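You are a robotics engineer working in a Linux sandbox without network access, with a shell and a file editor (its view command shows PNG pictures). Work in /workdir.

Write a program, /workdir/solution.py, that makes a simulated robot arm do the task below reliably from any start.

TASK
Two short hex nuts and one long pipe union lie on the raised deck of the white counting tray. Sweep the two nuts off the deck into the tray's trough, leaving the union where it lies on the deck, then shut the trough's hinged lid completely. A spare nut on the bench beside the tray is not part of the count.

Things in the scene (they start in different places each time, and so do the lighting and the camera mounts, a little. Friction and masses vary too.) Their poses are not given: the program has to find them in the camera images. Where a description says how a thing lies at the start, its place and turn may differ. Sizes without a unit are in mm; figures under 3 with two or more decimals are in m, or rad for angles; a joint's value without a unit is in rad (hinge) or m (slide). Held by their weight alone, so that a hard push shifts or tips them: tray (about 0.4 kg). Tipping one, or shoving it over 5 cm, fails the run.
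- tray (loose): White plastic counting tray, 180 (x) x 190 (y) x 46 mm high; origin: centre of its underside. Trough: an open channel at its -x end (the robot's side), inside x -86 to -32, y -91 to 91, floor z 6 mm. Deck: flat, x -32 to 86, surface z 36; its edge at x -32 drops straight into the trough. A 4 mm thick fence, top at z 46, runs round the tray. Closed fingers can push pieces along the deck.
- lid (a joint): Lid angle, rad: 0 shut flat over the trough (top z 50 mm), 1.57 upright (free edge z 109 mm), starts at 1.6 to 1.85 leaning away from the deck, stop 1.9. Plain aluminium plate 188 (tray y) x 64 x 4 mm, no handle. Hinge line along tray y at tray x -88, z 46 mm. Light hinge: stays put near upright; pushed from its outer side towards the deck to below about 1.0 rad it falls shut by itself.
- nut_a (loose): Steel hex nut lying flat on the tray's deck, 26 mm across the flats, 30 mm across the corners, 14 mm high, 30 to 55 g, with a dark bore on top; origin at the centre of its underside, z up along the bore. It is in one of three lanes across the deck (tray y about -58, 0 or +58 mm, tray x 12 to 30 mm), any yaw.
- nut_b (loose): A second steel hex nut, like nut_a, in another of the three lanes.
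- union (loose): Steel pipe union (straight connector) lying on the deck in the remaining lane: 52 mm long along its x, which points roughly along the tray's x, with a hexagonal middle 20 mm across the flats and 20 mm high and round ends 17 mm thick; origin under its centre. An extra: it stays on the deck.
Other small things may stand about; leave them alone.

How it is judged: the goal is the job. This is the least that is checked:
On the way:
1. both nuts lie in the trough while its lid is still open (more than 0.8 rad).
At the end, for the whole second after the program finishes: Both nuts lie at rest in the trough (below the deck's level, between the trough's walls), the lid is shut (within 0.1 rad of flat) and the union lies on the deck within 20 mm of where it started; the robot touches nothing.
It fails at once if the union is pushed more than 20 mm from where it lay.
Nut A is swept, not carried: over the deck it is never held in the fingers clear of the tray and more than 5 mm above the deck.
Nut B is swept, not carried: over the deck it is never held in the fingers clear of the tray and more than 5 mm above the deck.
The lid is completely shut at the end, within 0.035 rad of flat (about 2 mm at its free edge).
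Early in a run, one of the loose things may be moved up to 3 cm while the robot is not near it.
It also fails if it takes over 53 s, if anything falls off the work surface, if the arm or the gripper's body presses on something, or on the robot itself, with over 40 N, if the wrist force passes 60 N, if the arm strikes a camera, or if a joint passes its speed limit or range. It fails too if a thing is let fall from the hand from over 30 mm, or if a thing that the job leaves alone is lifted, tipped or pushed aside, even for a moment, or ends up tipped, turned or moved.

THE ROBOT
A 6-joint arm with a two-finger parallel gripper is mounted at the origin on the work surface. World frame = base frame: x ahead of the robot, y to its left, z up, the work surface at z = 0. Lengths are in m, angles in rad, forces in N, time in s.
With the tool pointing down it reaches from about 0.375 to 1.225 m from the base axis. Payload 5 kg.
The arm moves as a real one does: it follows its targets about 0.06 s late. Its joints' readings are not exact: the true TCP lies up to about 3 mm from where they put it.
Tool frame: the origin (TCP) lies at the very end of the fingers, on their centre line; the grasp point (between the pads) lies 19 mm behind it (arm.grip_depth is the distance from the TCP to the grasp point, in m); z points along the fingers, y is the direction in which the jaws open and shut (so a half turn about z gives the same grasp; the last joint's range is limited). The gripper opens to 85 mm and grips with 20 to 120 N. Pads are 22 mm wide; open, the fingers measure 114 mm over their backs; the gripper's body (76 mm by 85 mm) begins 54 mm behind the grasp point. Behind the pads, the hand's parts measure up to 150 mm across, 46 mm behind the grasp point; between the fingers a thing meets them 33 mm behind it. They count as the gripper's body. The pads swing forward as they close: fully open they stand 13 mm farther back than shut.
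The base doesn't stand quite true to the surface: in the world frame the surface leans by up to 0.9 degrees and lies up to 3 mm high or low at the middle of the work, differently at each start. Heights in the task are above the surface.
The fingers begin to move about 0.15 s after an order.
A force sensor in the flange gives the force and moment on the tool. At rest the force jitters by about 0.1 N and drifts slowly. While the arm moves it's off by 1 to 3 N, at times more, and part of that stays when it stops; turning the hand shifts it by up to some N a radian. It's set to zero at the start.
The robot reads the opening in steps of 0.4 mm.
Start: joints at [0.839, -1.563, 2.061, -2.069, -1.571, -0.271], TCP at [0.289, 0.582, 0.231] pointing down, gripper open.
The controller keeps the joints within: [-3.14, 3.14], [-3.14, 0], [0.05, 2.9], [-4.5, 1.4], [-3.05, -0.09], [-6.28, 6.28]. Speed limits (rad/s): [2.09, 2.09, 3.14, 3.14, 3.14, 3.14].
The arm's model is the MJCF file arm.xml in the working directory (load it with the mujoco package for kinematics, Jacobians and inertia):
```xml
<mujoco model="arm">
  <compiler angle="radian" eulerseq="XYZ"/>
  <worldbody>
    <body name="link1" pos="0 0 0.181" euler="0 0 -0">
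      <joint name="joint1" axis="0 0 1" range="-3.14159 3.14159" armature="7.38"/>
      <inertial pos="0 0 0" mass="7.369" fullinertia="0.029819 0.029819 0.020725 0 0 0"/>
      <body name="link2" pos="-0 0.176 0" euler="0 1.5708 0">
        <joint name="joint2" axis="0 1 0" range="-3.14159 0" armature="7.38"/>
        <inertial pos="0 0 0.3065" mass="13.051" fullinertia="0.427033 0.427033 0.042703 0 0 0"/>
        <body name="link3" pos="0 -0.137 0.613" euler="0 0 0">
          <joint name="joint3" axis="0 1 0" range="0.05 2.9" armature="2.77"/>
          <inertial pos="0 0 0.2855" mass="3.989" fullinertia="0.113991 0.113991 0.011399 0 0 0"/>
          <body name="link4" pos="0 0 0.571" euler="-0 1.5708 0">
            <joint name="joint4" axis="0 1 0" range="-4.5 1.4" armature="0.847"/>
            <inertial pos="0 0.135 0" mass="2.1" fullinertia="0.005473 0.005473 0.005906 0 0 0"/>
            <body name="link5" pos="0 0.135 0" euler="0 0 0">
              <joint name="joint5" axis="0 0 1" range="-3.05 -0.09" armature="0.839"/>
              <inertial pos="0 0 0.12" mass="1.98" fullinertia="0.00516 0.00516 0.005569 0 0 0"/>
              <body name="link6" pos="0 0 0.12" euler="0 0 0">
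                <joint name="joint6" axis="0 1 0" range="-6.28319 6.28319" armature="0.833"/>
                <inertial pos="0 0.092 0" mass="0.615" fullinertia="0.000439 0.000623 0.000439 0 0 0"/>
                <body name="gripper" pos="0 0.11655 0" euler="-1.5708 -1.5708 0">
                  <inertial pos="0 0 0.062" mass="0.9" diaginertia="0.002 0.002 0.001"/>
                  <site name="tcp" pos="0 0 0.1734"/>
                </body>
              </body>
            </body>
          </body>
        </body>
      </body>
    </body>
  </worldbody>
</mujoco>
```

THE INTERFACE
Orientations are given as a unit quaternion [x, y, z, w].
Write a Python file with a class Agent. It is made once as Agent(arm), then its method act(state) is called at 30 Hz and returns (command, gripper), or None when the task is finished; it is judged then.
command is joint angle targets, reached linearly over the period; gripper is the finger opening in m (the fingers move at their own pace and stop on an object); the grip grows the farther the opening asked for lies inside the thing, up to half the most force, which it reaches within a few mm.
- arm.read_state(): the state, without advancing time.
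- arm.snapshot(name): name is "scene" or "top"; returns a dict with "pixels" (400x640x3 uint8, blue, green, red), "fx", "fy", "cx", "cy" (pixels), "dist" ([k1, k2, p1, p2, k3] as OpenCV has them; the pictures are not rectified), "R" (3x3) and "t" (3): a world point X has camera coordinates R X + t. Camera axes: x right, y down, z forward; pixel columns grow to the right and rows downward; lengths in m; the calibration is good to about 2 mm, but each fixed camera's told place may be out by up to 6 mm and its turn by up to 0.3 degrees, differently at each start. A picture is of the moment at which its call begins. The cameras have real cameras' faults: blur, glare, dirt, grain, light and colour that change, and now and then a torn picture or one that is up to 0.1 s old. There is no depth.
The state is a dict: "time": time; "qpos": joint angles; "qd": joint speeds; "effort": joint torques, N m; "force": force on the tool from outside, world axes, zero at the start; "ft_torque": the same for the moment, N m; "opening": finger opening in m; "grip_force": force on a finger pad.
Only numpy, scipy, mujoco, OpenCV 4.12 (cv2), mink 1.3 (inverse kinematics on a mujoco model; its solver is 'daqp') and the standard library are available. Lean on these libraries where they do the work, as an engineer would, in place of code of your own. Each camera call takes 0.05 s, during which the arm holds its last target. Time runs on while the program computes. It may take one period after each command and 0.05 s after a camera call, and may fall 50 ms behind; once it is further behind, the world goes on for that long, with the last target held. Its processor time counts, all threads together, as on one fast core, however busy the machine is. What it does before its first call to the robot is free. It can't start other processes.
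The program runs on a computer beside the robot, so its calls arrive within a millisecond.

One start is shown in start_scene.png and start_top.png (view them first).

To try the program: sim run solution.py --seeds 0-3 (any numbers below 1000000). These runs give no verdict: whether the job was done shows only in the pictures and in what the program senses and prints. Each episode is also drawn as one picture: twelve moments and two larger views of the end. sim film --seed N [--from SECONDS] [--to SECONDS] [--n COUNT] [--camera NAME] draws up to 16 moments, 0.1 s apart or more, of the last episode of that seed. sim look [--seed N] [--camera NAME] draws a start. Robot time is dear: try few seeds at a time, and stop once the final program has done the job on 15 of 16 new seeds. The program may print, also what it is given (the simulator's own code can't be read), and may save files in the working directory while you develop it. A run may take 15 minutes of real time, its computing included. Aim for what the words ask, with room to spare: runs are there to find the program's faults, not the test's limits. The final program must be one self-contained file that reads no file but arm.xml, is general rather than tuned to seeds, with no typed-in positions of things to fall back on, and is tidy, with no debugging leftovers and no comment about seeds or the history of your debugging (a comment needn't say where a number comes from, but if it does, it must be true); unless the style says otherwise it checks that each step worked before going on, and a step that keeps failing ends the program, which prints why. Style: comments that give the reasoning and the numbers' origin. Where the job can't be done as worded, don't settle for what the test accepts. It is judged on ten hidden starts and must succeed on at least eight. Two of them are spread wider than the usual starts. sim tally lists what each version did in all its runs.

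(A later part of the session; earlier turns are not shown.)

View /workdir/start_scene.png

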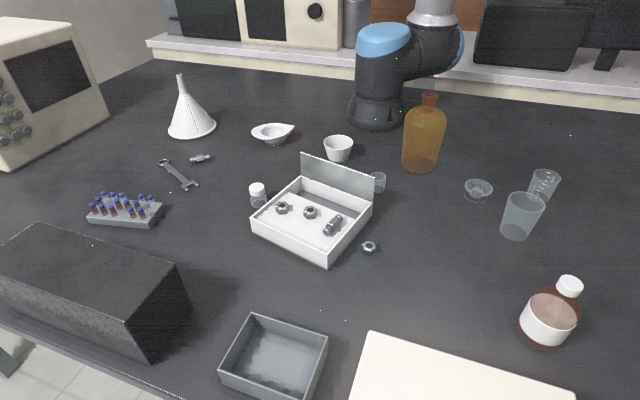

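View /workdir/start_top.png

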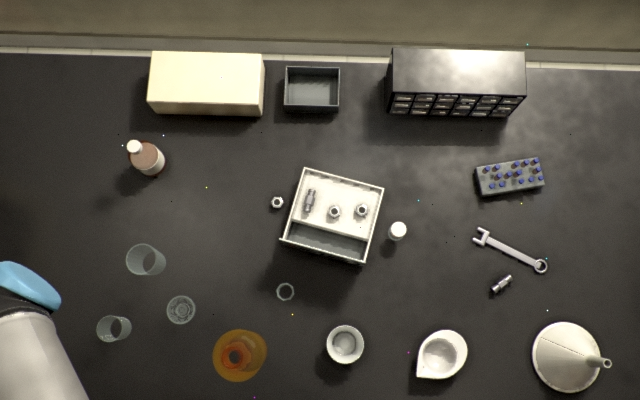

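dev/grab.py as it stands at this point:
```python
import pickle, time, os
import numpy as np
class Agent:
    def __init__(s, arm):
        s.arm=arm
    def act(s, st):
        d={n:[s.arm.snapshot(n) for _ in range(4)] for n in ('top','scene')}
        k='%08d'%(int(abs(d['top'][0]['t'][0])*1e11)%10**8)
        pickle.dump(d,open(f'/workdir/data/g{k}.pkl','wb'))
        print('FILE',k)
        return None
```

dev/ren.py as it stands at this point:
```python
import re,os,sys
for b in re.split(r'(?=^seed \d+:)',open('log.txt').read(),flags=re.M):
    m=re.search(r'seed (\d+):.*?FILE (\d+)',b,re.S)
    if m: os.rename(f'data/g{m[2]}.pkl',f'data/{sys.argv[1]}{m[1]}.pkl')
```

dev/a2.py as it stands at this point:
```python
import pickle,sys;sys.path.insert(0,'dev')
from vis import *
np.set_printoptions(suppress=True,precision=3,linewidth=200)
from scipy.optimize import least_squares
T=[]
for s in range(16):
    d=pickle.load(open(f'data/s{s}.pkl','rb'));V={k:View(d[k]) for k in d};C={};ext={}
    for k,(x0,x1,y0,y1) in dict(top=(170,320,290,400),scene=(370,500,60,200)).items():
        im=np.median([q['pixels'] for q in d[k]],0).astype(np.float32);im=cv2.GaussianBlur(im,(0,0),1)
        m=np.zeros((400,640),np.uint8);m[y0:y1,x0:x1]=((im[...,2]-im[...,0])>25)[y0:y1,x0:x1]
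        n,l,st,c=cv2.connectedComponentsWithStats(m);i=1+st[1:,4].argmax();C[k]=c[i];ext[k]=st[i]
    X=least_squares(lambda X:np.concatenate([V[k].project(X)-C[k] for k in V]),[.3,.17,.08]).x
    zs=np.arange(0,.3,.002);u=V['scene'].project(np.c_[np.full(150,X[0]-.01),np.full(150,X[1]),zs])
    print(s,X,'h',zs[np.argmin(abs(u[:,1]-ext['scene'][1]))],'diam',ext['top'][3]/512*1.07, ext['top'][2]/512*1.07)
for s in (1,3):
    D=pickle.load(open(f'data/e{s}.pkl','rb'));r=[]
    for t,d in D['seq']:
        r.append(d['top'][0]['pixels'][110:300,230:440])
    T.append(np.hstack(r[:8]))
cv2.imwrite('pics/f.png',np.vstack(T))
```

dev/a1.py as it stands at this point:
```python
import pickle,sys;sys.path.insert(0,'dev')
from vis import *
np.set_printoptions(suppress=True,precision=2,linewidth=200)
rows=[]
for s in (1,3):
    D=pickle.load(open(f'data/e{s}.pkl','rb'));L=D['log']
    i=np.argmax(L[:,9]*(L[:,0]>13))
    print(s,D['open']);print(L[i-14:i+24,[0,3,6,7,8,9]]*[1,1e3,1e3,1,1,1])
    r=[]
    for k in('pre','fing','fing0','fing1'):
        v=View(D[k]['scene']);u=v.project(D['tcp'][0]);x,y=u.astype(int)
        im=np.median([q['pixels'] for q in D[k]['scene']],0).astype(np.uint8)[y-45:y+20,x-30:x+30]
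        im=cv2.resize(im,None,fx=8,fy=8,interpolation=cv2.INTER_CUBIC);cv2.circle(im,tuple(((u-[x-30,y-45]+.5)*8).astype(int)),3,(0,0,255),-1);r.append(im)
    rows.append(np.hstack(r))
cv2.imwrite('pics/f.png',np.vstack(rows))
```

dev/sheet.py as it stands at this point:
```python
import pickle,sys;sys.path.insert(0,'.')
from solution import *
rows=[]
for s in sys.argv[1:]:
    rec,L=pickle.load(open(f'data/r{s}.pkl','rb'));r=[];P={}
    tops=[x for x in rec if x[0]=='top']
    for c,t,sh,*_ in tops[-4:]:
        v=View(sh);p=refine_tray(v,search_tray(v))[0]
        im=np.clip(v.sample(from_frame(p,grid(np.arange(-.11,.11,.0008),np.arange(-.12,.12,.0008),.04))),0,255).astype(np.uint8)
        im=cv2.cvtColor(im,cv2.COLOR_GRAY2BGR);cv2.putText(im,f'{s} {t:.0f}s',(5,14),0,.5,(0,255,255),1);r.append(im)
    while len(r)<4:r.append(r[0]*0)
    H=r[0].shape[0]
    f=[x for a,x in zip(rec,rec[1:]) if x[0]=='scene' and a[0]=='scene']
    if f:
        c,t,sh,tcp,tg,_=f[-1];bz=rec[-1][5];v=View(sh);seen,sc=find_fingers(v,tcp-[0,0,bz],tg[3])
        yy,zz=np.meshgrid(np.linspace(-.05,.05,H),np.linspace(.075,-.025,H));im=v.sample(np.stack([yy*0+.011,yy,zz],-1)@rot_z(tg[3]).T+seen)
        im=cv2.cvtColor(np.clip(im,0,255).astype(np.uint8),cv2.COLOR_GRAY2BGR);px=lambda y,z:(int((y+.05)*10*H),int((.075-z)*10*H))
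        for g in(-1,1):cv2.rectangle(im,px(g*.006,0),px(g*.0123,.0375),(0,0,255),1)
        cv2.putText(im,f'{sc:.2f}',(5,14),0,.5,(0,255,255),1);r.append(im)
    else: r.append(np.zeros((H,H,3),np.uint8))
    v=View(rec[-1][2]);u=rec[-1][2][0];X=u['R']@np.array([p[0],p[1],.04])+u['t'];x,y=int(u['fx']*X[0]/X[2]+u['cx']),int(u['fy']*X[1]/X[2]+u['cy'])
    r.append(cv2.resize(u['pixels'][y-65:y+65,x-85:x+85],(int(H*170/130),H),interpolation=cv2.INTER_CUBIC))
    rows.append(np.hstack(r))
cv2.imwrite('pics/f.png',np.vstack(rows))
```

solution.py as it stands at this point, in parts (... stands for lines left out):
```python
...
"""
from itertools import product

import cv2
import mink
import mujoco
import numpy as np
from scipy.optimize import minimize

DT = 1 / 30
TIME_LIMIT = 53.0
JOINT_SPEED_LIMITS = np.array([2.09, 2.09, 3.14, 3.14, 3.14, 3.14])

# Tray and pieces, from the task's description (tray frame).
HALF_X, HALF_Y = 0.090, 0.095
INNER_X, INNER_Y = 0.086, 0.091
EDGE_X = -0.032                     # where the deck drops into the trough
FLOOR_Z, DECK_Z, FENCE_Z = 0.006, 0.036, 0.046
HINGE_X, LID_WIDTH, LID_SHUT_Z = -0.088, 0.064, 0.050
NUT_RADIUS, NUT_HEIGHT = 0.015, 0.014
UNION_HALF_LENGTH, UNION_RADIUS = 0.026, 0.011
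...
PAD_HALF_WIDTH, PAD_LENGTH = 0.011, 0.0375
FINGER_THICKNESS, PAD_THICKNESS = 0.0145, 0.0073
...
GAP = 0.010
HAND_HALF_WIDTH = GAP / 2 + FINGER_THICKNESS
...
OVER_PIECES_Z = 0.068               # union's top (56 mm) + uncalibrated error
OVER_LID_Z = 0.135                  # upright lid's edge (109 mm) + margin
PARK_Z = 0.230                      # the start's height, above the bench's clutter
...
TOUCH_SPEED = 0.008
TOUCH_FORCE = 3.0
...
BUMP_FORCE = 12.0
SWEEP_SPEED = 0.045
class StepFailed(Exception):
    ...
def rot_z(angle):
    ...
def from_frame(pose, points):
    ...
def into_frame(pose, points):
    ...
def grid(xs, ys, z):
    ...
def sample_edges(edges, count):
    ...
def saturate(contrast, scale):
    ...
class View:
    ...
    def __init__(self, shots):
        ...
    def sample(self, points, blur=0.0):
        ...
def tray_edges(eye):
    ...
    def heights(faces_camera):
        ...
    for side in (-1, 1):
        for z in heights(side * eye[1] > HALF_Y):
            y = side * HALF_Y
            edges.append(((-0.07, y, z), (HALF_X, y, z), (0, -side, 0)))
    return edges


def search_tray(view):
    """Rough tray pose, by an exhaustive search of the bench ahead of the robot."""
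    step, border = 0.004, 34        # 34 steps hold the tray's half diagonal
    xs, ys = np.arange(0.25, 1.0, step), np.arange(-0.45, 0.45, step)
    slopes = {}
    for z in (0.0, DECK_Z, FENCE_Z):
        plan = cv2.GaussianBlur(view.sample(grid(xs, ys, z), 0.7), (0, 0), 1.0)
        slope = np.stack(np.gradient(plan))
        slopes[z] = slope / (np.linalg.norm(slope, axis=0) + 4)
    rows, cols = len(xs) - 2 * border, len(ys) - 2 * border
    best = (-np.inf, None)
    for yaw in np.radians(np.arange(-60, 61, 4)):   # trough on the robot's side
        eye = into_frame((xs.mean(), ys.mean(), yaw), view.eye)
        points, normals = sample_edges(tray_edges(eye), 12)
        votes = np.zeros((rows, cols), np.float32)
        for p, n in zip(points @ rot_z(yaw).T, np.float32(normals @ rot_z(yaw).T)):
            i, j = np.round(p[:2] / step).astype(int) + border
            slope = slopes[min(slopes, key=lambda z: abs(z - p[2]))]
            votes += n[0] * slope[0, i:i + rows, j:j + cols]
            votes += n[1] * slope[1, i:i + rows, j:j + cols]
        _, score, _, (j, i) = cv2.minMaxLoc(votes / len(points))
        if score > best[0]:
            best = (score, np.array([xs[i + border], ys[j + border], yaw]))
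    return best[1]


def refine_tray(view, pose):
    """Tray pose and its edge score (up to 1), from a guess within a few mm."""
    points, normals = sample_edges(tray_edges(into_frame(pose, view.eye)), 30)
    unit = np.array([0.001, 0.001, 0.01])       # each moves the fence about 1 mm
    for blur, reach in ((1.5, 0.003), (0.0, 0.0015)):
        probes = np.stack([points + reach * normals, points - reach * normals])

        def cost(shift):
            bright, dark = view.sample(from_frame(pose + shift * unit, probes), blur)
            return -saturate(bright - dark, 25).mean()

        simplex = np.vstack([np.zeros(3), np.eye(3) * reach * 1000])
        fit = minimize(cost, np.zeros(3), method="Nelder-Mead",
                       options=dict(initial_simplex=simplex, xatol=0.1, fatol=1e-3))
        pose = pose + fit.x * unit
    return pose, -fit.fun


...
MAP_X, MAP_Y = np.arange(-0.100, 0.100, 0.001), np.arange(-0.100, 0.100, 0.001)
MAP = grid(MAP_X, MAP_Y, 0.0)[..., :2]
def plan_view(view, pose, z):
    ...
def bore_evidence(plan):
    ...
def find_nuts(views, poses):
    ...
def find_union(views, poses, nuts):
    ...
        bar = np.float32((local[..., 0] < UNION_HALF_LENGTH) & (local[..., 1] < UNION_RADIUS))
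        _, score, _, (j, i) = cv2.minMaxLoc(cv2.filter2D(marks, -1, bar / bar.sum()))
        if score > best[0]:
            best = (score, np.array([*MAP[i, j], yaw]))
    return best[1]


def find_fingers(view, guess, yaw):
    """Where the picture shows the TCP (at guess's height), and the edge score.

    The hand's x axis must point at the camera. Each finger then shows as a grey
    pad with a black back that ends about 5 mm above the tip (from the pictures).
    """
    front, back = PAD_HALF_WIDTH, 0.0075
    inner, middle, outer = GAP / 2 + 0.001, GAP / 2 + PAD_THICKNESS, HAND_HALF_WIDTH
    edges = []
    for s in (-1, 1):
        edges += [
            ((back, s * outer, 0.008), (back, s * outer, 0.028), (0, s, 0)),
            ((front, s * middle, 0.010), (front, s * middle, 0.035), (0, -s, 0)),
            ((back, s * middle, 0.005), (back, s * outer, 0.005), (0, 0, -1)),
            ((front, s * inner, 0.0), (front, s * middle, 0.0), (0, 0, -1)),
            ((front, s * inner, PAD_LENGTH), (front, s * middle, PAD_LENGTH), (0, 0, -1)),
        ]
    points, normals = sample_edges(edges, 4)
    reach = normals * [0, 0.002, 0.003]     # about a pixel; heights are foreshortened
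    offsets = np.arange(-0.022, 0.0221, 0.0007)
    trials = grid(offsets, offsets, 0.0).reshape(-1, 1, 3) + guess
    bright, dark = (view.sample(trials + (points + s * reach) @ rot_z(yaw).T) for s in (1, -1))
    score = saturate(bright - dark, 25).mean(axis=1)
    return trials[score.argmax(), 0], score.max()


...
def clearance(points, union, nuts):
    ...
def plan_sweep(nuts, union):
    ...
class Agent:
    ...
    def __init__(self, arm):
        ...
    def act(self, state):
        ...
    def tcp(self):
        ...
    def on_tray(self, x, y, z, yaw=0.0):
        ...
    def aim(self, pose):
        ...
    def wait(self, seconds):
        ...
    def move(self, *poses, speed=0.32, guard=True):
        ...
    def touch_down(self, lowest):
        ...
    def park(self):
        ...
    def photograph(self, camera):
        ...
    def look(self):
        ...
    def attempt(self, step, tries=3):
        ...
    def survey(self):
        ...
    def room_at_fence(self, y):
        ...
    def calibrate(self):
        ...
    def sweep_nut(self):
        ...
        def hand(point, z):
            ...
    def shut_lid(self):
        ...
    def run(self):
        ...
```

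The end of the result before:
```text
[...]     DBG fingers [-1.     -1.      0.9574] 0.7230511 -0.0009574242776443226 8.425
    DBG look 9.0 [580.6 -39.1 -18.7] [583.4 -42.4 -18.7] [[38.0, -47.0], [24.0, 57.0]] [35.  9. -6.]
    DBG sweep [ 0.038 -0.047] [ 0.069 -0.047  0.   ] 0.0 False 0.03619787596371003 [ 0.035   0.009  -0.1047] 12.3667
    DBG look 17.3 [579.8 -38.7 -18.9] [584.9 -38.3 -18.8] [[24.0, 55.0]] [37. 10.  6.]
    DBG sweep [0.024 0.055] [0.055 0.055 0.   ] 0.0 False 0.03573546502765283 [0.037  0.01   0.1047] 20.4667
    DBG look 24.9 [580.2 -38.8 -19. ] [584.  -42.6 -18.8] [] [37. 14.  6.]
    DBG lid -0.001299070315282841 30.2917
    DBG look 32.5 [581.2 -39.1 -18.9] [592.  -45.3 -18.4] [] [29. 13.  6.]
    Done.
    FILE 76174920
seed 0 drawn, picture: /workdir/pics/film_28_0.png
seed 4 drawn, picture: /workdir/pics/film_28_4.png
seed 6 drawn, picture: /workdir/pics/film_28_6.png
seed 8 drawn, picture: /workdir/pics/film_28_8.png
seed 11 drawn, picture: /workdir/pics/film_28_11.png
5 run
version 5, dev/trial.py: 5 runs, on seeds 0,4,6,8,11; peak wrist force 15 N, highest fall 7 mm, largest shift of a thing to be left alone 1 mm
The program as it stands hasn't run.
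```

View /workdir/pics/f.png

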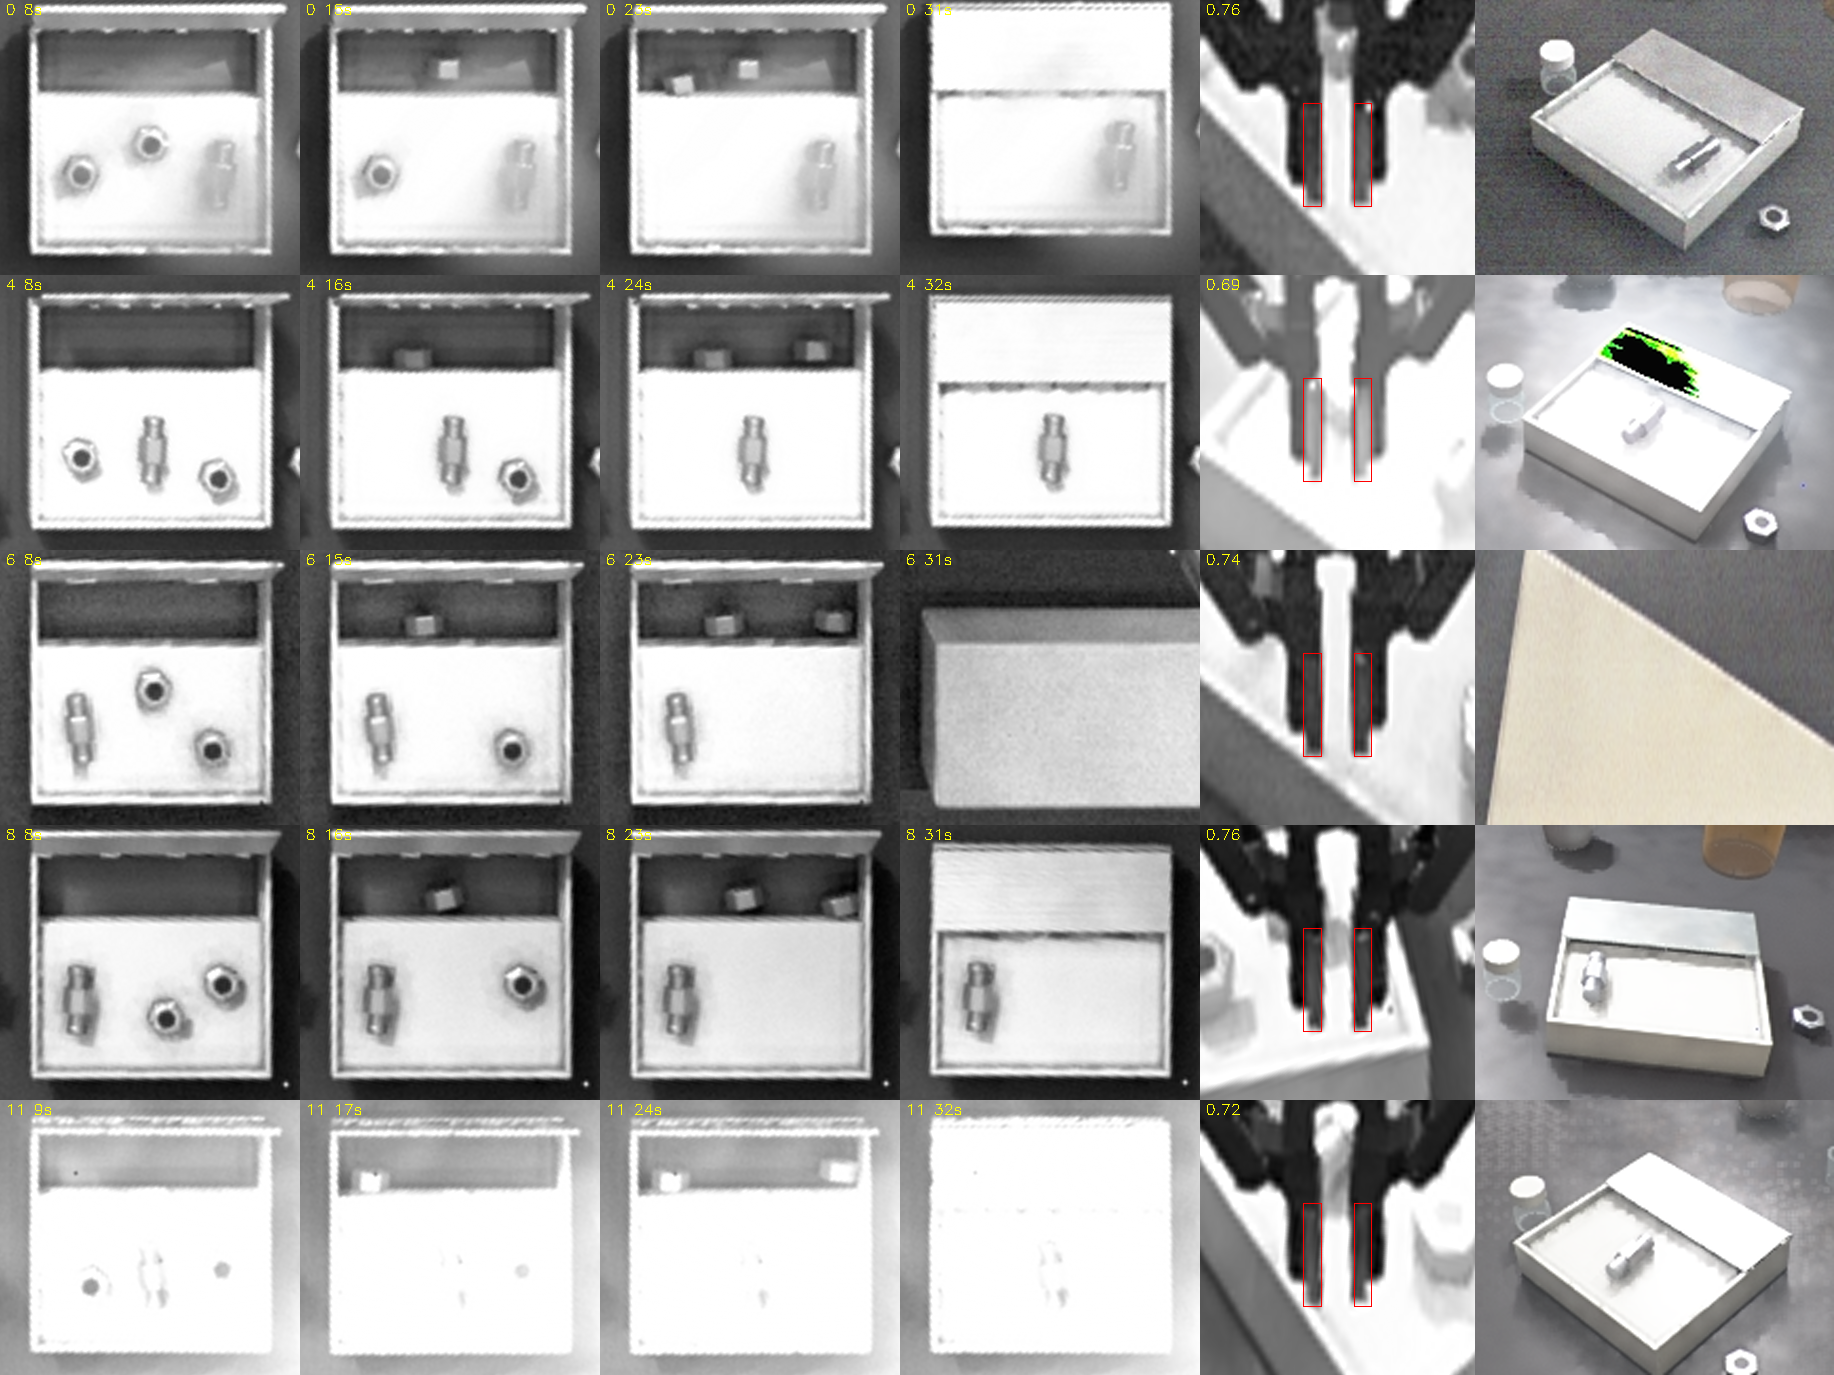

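```bash
cd /workdir; sed -i 's/range(4)/range(3)/' dev/grab.py; sim run dev/grab.py --seeds 16-47 > log.txt; python dev/ren.py s; cat > dev/v4.py <<'E'
import pickle,sys,time,glob;sys.path.insert(0,'.')
from solution import *
np.set_printoptions(suppress=True,precision=1,linewidth=200)
T=[]
for s in range(int(sys.argv[1]),int(sys.argv[2])):
    d=pickle.load(open(f'data/s{s}.pkl','rb'));V={k:View(d[k][:3]) for k in d}
    F={k:refine_tray(V[k],search_tray(V[k])) for k in V};P={k:F[k][0] for k in V}
    N=find_nuts(V,P);U=find_union(V,P,N)
    ev={k:bore_evidence(plan_view(V[k],P[k],.05)) for k in V};S=sum(cv2.dilate(e,np.ones((3,3))) for e in ev.values())
    x,y=MAP[...,0],MAP[...,1];far=(x>-.028)&(x<.076)&(abs(y)<.081);o=''
    for n in N:
        r=np.linalg.norm(MAP-n,axis=-1);far&=r>.0225;pk=[np.unravel_index((e*(r<.007)).argmax(),e.shape) for e in ev.values()]
        o+=f' {n*1e3} {ev["top"][pk[0]]:.1f}+{ev["scene"][pk[1]]:.1f} d{np.subtract(pk[1],pk[0])}'
    print(s,P['top']*[1e3,1e3,57],'%.2f %.2f'%(F['top'][1],F['scene'][1]),(P['scene']-P['top'])*[1e3,1e3,57],o,'false %.1f'%S[far].max(),'U',U*[1e3,1e3,57])
    r=[]
    for k in V:
        im=cv2.cvtColor(np.clip(cv2.resize(plan_view(V[k],P[k],.046),None,fx=1.2,fy=1.2),0,255).astype(np.uint8),cv2.COLOR_GRAY2BGR)
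        px=lambda p:(int((p[1]+.1)*1200),int((p[0]+.1)*1200))
        for n in N: cv2.circle(im,px(n),18,(0,0,255),1)
        cv2.polylines(im,[np.array([px(p) for p in from_frame(U,[[a*.026,b*.011,0] for a,b in((1,1),(1,-1),(-1,-1),(-1,1))])])],1,(0,160,0))
        cv2.rectangle(im,px((-.09,-.095)),px((.09,.095)),(255,0,0),1);cv2.putText(im,str(s),(15,40),0,.6,(0,200,255),2);r.append(im)
    T.append(np.hstack(r))
cv2.imwrite('pics/f.png',np.vstack([np.hstack(T[i:i+4]) for i in range(0,len(T),4)]))
E
python dev/v4.py 16 48
```

View /workdir/pics/f.png

```text
16 [572.9  40.5  -6.1] 0.81 0.58 [6.8 9.2 0. ]  [ 41. -57.] 3.4+2.7 d[-2  1] [ 9. 55.] 3.1+2.2 d[-1  0] false 1.9 U [11.   4.  11.9]
17 [544.7 -54.2  -5.5] 0.82 0.56 [10.  -6.1  0.6]  [ 6. 56.] 3.2+3.7 d[-1  0] [ 19. -58.] 2.9+3.1 d[-1  1] false 1.1 U [ 26.   -2.  -11.9]
18 [607.  106.2 -16.6] 0.68 0.56 [-1.3  0.7  0.1]  [ -6. -57.] 3.6+3.2 d[2 0] [14. 52.] 3.8+2.5 d[1 0] false 1.0 U [ 20.    0.  -11.9]
19 [457.4 194.3 -17.3] 0.81 0.60 [-10.   -3.1   0.4]  [18. 59.] 2.6+2.1 d[-1 -1] [ 15. -53.] 2.5+2.1 d[ 0 -1] false 1.4 U [16.  4.  6.]
20 [665.6 -65.    1.1] 0.61 0.55 [-4.3 -0.1 -0.5]  [10. 54.] 3.8+2.3 d[-1  1] [25. -5.] 3.5+1.6 d[-1  0] false 1.5 U [ 24. -58.   6.]
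21 [611.    9.8 -16.5] 0.81 0.55 [-10.9  -8.    0.1]  [ 2. 20.] 3.9+1.8 d[-1 -1] [51. 50.] 3.4+1.6 d[ 0 -1] false 1.0 U [ 21. -56.   6.]
22 [671.7 -51.8   5.9] 0.81 0.62 [-1.4  6.9  0.1]  [ 24. -56.] 3.1+2.4 d[0 1] [-1. -5.] 3.2+2.1 d[0 0] false 0.9 U [17. 57.  6.]
23 [658.8  87.  -15.6] 0.79 0.71 [-7.5  6.7 -0.1]  [-5. 59.] 3.2+2.8 d[0 0] [ 42. -58.] 3.0+3.0 d[ 0 -1] false 0.9 U [23.  1.  0.]
24 [548.1 -86.6   0.2] 0.85 0.55 [ 4.2 -5.3  0.4]  [2. 1.] 2.5+2.4 d[1 1] [ 22. -59.] 2.4+2.0 d[1 0] false 1.1 U [28. 55.  0.]
25 [ 640.8 -134.9   -5.1] 0.83 0.56 [ 4.4 -2.2 -0.4]  [-2. -4.] 3.6+2.1 d[-1  0] [23. 53.] 3.3+2.2 d[0 0] false 1.6 U [ 10. -57.   0.]
26 [503.   -2.5   8.1] 0.84 0.56 [16.   5.8  0.3]  [18. 59.] 2.7+2.9 d[-2  0] [ 22. -59.] 2.3+3.5 d[-3  1] false 1.1 U [21. -1. -6.]
27 [666.5  56.6  -6.9] 0.79 0.56 [-5.6  5.2 -0.2]  [26. 61.] 3.0+4.1 d[ 0 -2] [  7. -56.] 3.7+3.1 d[1 0] false 1.3 U [17.  4.  0.]
28 [483.2 151.  -18.4] 0.78 0.65 [ 1.  -0.8 -0.2]  [16.  1.] 2.9+2.7 d[ 0 -1] [25. 56.] 2.7+2.7 d[-1 -1] false 1.2 U [ 11. -58.  -6.]
29 [543.3  37.2  -9. ] 0.84 0.47 [ 7.  -3.6 -0.7]  [37. 57.] 3.4+3.3 d[0 1] [ 41. -63.] 3.0+3.2 d[-1  0] false 1.1 U [11. -1. -6.]
30 [ 492.7 -100.5    3.9] 0.86 0.53 [ 7.7  4.3 -0.4]  [18.  1.] 3.0+2.5 d[-2  1] [ 25. -56.] 3.2+2.2 d[-3  0] false 1.3 U [24.  62.  17.9]
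31 [ 533.2 -145.    -1.4] 0.81 0.52 [-13.9  -6.2   0.2]  [30. -2.] 2.8+3.1 d[0 0] [-2. 40.] 3.0+2.3 d[0 1] false 1.0 U [ 28.  -58.  -11.9]
32 [569.8 -30.7  -7.1] 0.80 0.63 [ -9.5 -10.6  -0.1]  [19. 58.] 2.6+2.9 d[0 0] [26. -2.] 2.6+2.7 d[0 0] false 1.0 U [ 24. -56.   0.]
33 [593.6  59.1 -10. ] 0.84 0.61 [-1.3 -0.8 -0.1]  [47. 48.] 3.0+2.9 d[0 0] [16. -1.] 2.5+2.5 d[-1  0] false 0.8 U [ 21. -59.   6.]
34 [542.   12.2   6.1] 0.84 0.60 [3.6 2.2 0.4]  [ -5. -56.] 3.3+2.8 d[0 0] [36.  4.] 3.2+2.7 d[0 0] false 1.2 U [23.  57.  11.9]
35 [ 569.7 -102.1   17.8] 0.81 0.49 [-2.2 -7.1 -0.2]  [  1. -55.] 3.4+3.3 d[1 1] [26.  2.] 3.3+3.2 d[0 1] false 0.8 U [ 30.   59.  -11.9]
36 [645.1 -18.7  -3.8] 0.77 0.64 [-0.6  6.3 -0.3]  [  6. -58.] 3.2+2.8 d[-1  1] [ 3. 53.] 2.8+2.8 d[0 0] false 0.9 U [14. -2. -6.]
37 [640.6 -69.4   8.3] 0.69 0.57 [ 1.7  5.1 -0.9]  [ 18. -59.] 4.1+3.0 d[-1  1] [15. -3.] 3.6+3.4 d[0 1] false 1.3 U [16. 56. -6.]
38 [ 515.1 -166.     5.3] 0.79 0.36 [-11.2 -12.5  -0.7]  [  7. -61.] 3.8+2.3 d[-1  0] [50. 59.] 3.8+2.2 d[0 2] false 1.1 U [19. 11.  0.]
39 [667.9 -88.1  -7.7] 0.80 0.67 [0.9 3.4 0.2]  [41. 39.] 3.6+3.0 d[0 0] [-5. -3.] 3.9+2.7 d[1 0] false 1.1 U [ 22. -53.   0.]
40 [531.7   0.9 -17.6] 0.82 0.51 [ 8.9  6.5 -0.2]  [ 48. -57.] 3.1+2.2 d[-1 -1] [23.  0.] 2.6+1.8 d[-2  0] false 0.8 U [24. 55. -6.]
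41 [606.1 168.1  13.1] 0.79 0.68 [ 1.4 -3.7 -0.4]  [17. 58.] 3.4+2.7 d[0 1] [ 26. -59.] 3.0+2.7 d[-1 -1] false 0.8 U [15.   1.  11.9]
42 [537.4  25.4   7.7] 0.82 0.61 [-4.9 -0.4  0.3]  [ 47. -54.] 3.1+3.2 d[-1 -1] [ 9. -2.] 2.6+2.5 d[-1 -1] false 1.6 U [20. 62. -6.]
43 [ 531.1 -134.9   13.5] 0.79 0.61 [-4.4 -2.7 -0. ]  [ 51. -52.] 2.7+2.7 d[-1 -1] [-5.  1.] 2.8+2.3 d[-1 -1] false 0.7 U [ 15.   58.  -11.9]
44 [557.6  -8.8  18.9] 0.84 0.57 [ 2.6 -0.5 -0.7]  [32. 56.] 3.1+2.7 d[0 1] [-3.  5.] 2.7+2.5 d[1 1] false 1.0 U [ 12.  -55.  -11.9]
45 [ 508.8 -112.6   12.3] 0.52 0.53 [-16.8   0.3   0.3]  [45. 54.] 2.8+2.4 d[1 0] [  7. -59.] 2.6+1.9 d[2 0] false 1.3 U [21.  0.  0.]
46 [582.2  -1.7   5. ] 0.83 0.59 [ 1.7  2.  -0.4]  [22.  1.] 2.5+3.1 d[1 0] [ 29. -61.] 2.4+2.8 d[0 0] false 1.3 U [25. 56.  6.]
47 [570.7 -24.5 -15.9] 0.82 0.59 [-4.9 -7.8  0.2]  [43. 59.] 2.9+2.5 d[1 0] [ 28. -60.] 2.3+2.1 d[0 1] false 1.1 U [20. -1.  0.]
```

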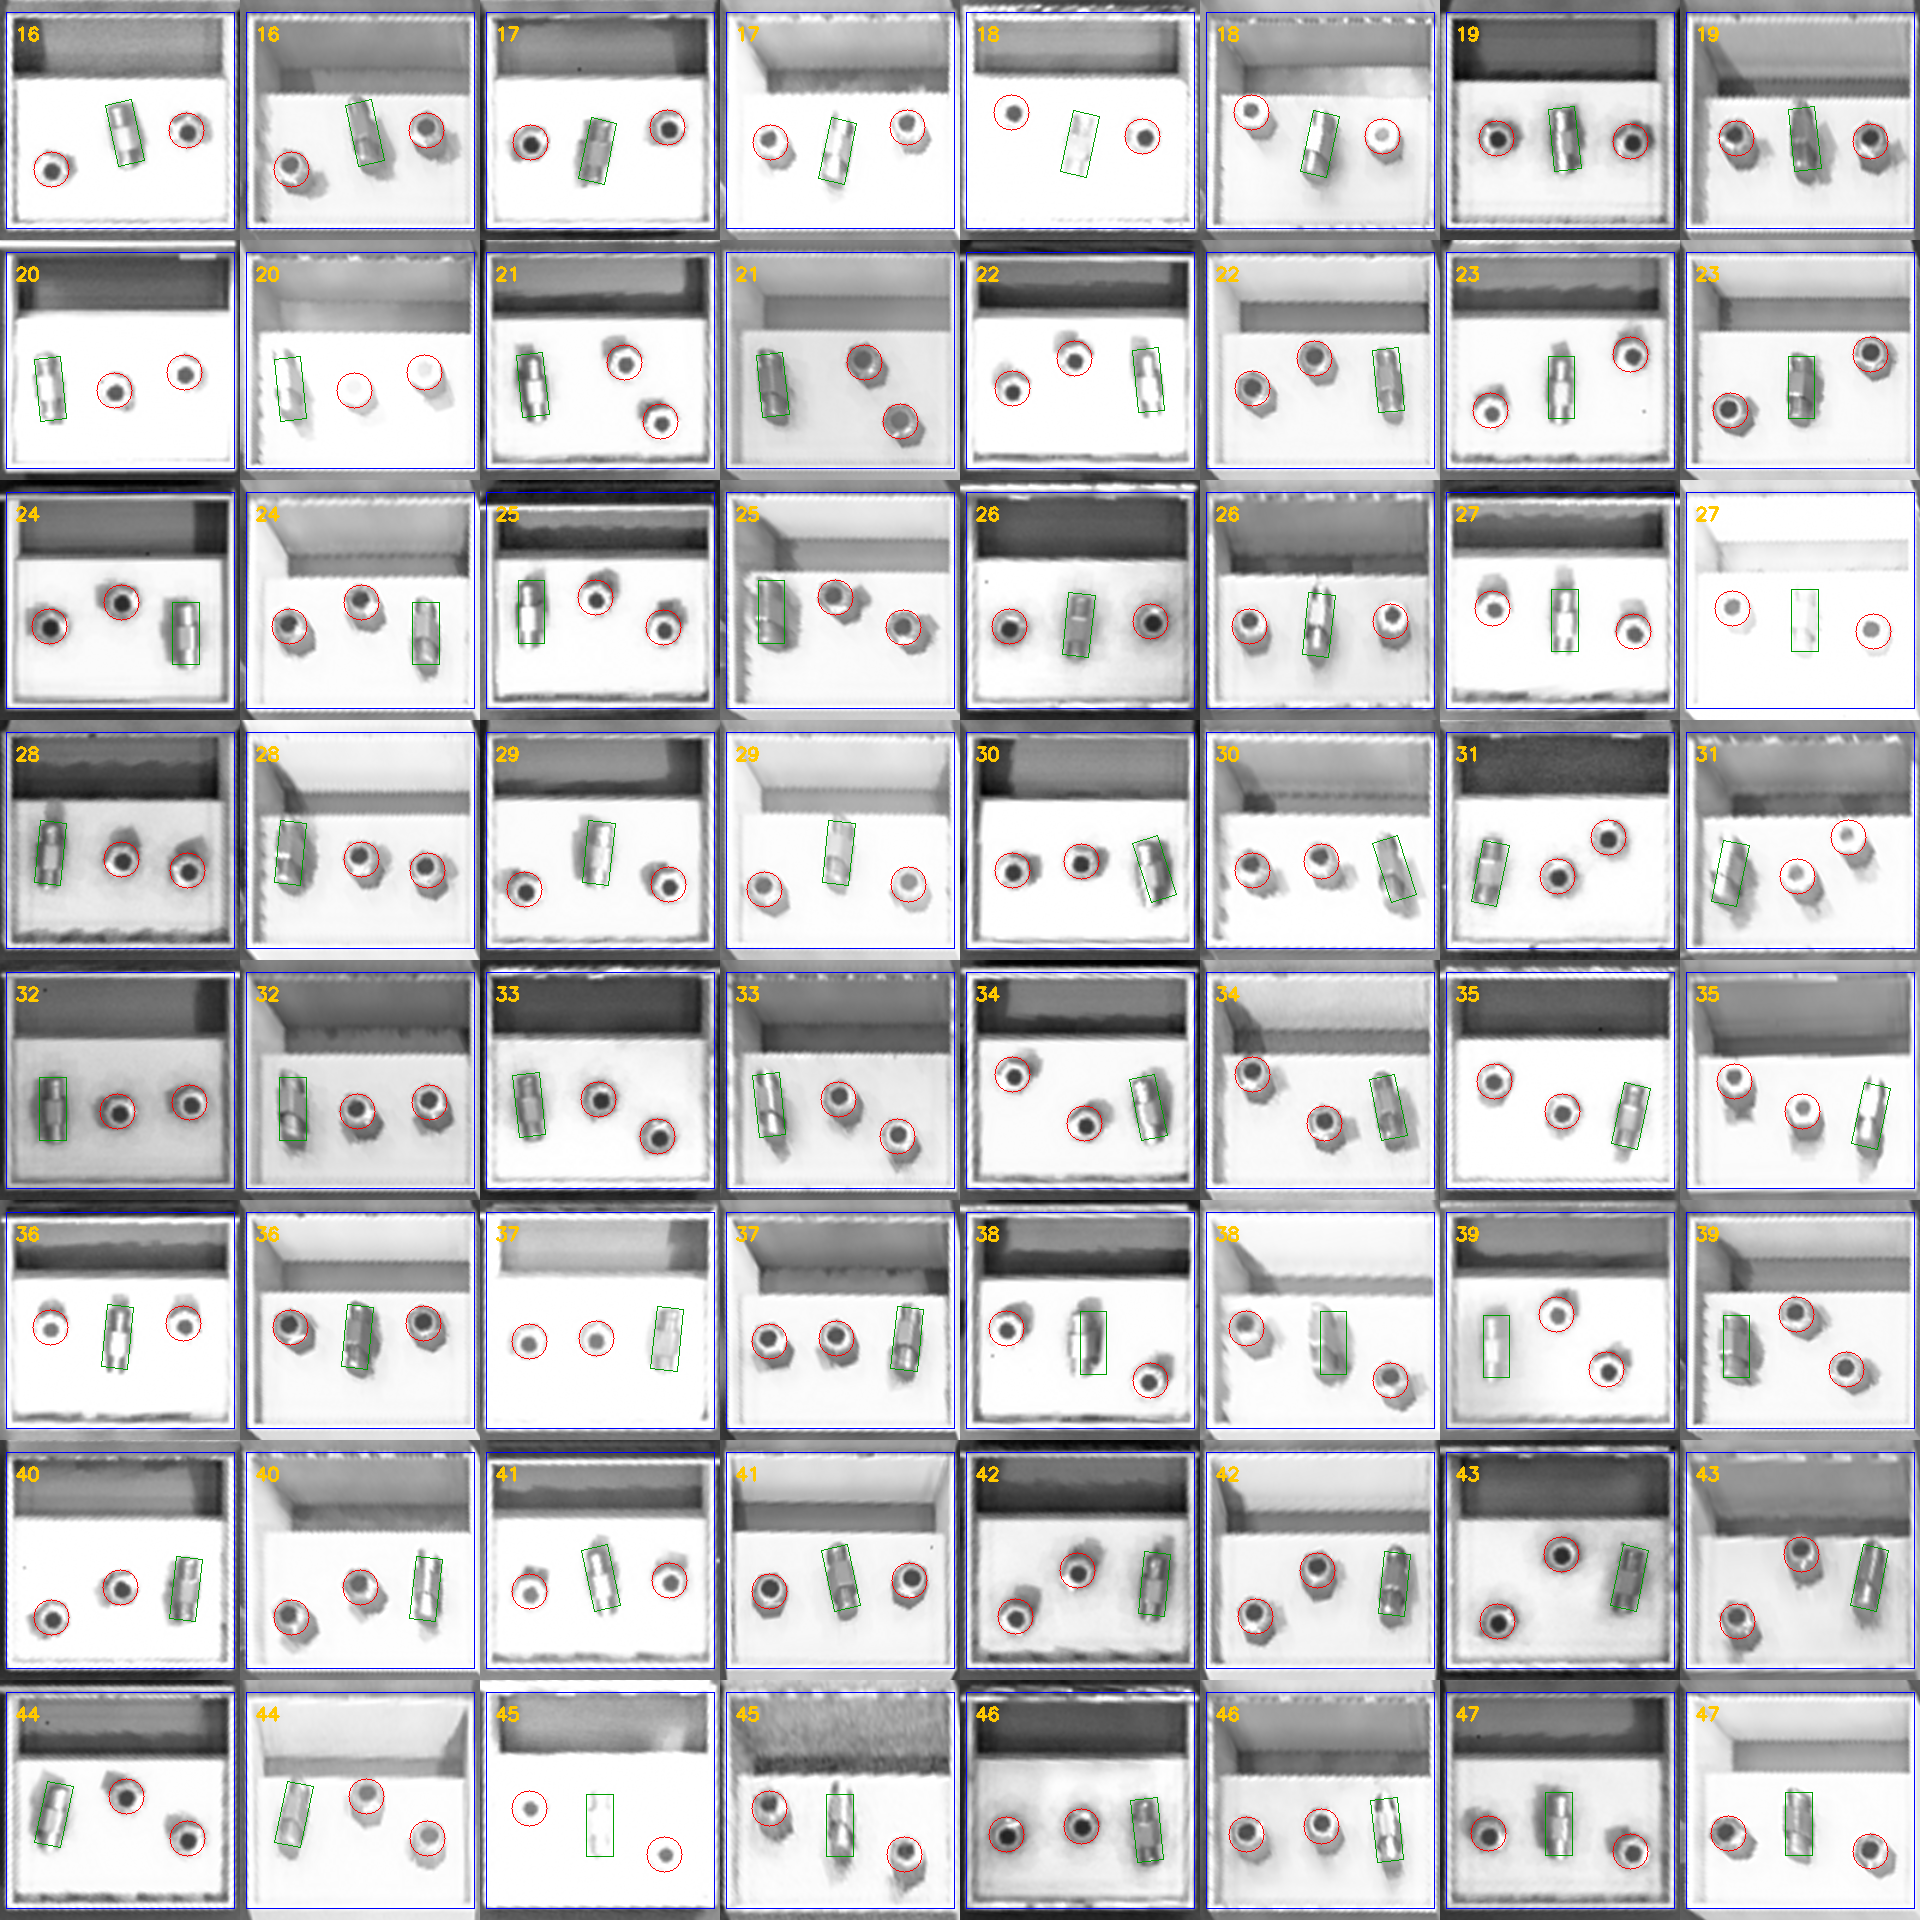

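```bash
cd /workdir; python - <<'E'
import pickle,cv2,numpy as np
R=[]
for s in (19,28,30,38):
    d=pickle.load(open(f'data/s{s}.pkl','rb'));R.append(np.hstack([d[k][0]['pixels'] for k in d]))
cv2.imwrite('pics/f.png',np.vstack(R))
E
```

View /workdir/pics/f.png

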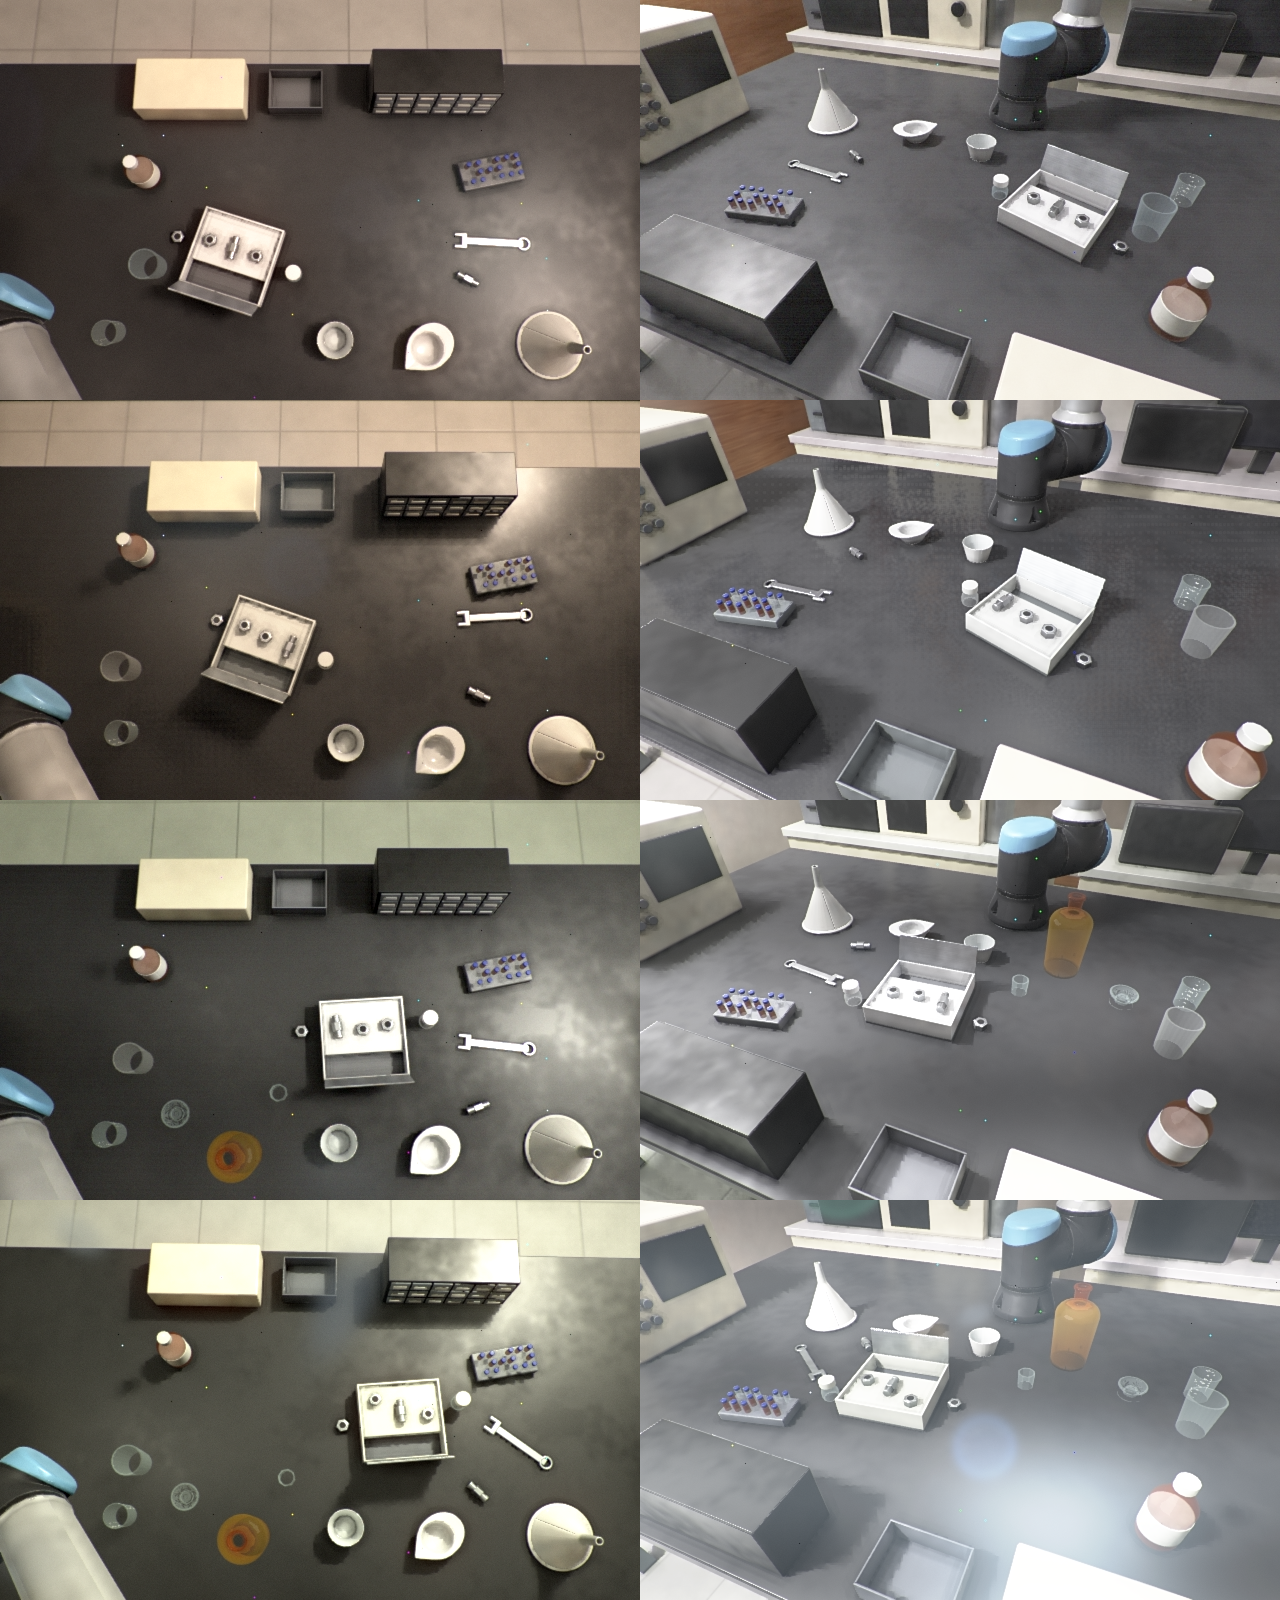

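```bash
cd /workdir; python - <<'E'
s=open('solution.py').read()
a=s.index('def search_tray');b=s.index('def refine_tray')
s=s[:a]+'''# The search for the tray: the bench ahead of the robot, trough towards the robot.
SEARCH_STEP = 0.004
SEARCH_X, SEARCH_Y = np.arange(0.22, 1.0, SEARCH_STEP), np.arange(-0.47, 0.47, SEARCH_STEP)
SEARCH_YAW = np.radians(np.arange(-60, 61, 4))
BORDER = 34                         # search steps that hold the tray's half diagonal


def tray_votes(view):
    """How well the picture's edges fit the tray at every (yaw, x, y) of the search."""
    slopes = {}
    for z in (0.0, DECK_Z, FENCE_Z):
        plan = cv2.GaussianBlur(view.sample(grid(SEARCH_X, SEARCH_Y, z), 0.7), (0, 0), 1.0)
        slope = np.stack(np.gradient(plan))
        slopes[z] = slope / (np.linalg.norm(slope, axis=0) + 4)
    rows, cols = len(SEARCH_X) - 2 * BORDER, len(SEARCH_Y) - 2 * BORDER
    votes = np.zeros((len(SEARCH_YAW), rows, cols), np.float32)
    for layer, yaw in zip(votes, SEARCH_YAW):
        eye = into_frame((SEARCH_X.mean(), SEARCH_Y.mean(), yaw), view.eye)
        points, normals = sample_edges(tray_edges(eye), 12)
        for p, n in zip(points @ rot_z(yaw).T, np.float32(normals @ rot_z(yaw).T)):
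            i, j = np.round(p[:2] / SEARCH_STEP).astype(int) + BORDER
            slope = slopes[min(slopes, key=lambda z: abs(z - p[2]))][:, i:i + rows, j:j + cols]
            layer += n[0] * slope[0] + n[1] * slope[1]
        layer /= len(points)
    return votes


def find_tray(views):
    """Each camera's own tray pose and edge score.

    The cameras choose the spot together, so that glare in one cannot hand the
    match to another bright box. Each may then differ from it by 16 mm, about
    the sum of its stated errors.
    """
    slack = (3, 9, 9)
    votes = {c: tray_votes(view) for c, view in views.items()}
    joint = sum(maximum_filter(v, slack) for v in votes.values())
    near = maximum_filter(joint == joint.max(), slack)
    fits = {}
    for c, view in views.items():
        k, i, j = np.unravel_index(np.argmax(votes[c] * near), near.shape)
        guess = np.array([SEARCH_X[i + BORDER], SEARCH_Y[j + BORDER], SEARCH_YAW[k]])
        fits[c] = refine_tray(view, guess)
    return fits


'''+s[b:]
s=s.replace("from scipy.optimize","from scipy.ndimage import maximum_filter\nfrom scipy.optimize")
a=s.index('def find_fingers')
s=s[:a]+'''def trough_change(before, after):
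    """Size of the largest new mark between two plan views, in units of their grain."""
    rows = slice(*np.searchsorted(MAP_X, (-INNER_X, EDGE_X)))
    cols = slice(*np.searchsorted(MAP_Y, (-INNER_Y, INNER_Y)))
    before, after = (cv2.GaussianBlur(plan, (0, 0), 1.0) for plan in (before, after))
    # The light and the exposure drift between looks.
    after = after * np.median(after[rows, cols] / np.maximum(before[rows, cols], 1)) ** -1
    grain = np.median(abs(after - before)[rows, cols]) + 1
    # Only what no pixel within 2 mm explains counts, so edges may be misaligned.
    reach = np.ones((5, 5))
    novel = np.maximum(after - cv2.dilate(before, reach), cv2.erode(before, reach) - after)
    return cv2.blur(np.maximum(novel, 0), (13, 13))[rows, cols].max() / grain


'''+s[a:]
open('solution.py','w').write(s)
E
cat > dev/v5.py <<'E'
import pickle,sys,time,glob;sys.path.insert(0,'.')
from solution import *
np.set_printoptions(suppress=True,precision=1,linewidth=200)
for s in sys.argv[1:]:
    rec,L=pickle.load(open(f'data/r{s}.pkl','rb'));PL=[];o=''
    for a,b in list(zip(rec,rec[1:])):
        if a[0]=='top':
            V=dict(top=View(a[2]),scene=View(b[2]));t=time.time();F=find_tray(V);t=time.time()-t
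            PL.append({c:plan_view(V[c],F[c][0],.032) for c in V});o+=' %.2f/%.2f'%(F['top'][1],F['scene'][1])
    print(s,[np.array([trough_change(a[c],b[c]) for c in a]) for a,b in zip(PL,PL[1:4])],o,'%.2f'%t)
E
python dev/v5.py 0 1 4 6 8 11; sed -i 's/F={k:refine_tray(V\[k\],search_tray(V\[k\])) for k in V}/F=find_tray(V)/' dev/v4.py; python dev/v4.py 0 48 | cut -c1-200 | awk '{print}' | cut -c1-70 | column -c 200
```

```text
0 [array([3.8, 6.6], dtype=float32), array([16.5, 13.2], dtype=float32), array([20. , 11.2], dtype=float32)]  0.80/0.63 0.76/0.61 0.76/0.61 0.77/0.61 0.59/0.55 0.68
1 [array([1.9, 2.9], dtype=float32), array([10.7, 13.1], dtype=float32), array([14. , 13.4], dtype=float32)]  0.82/0.66 0.77/0.68 0.78/0.67 0.78/0.67 0.62/0.60 0.76
4 [array([2., 1.], dtype=float32), array([13.5,  5.8], dtype=float32), array([15.8, 15.8], dtype=float32)]  0.79/0.40 0.80/0.38 0.81/0.37 0.80/0.38 0.65/0.24 0.55
6 [array([2.7, 2.1], dtype=float32), array([13.7, 20.8], dtype=float32), array([10.2, 28. ], dtype=float32)]  0.84/0.56 0.83/0.61 0.84/0.62 0.84/0.62 0.64/0.36 0.70
8 [array([1. , 2.3], dtype=float32), array([21.5, 16.6], dtype=float32), array([21.5, 25.6], dtype=float32)]  0.82/0.63 0.81/0.64 0.82/0.64 0.82/0.63 0.61/0.62 0.63
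11 [array([2.5, 9.8], dtype=float32), array([ 6.1, 27.6], dtype=float32), array([16.5, 29.5], dtype=float32)]  0.45/0.40 0.50/0.45 0.48/0.43 0.49/0.42 0.49/0.25 0.61
bash: column: command not found
```

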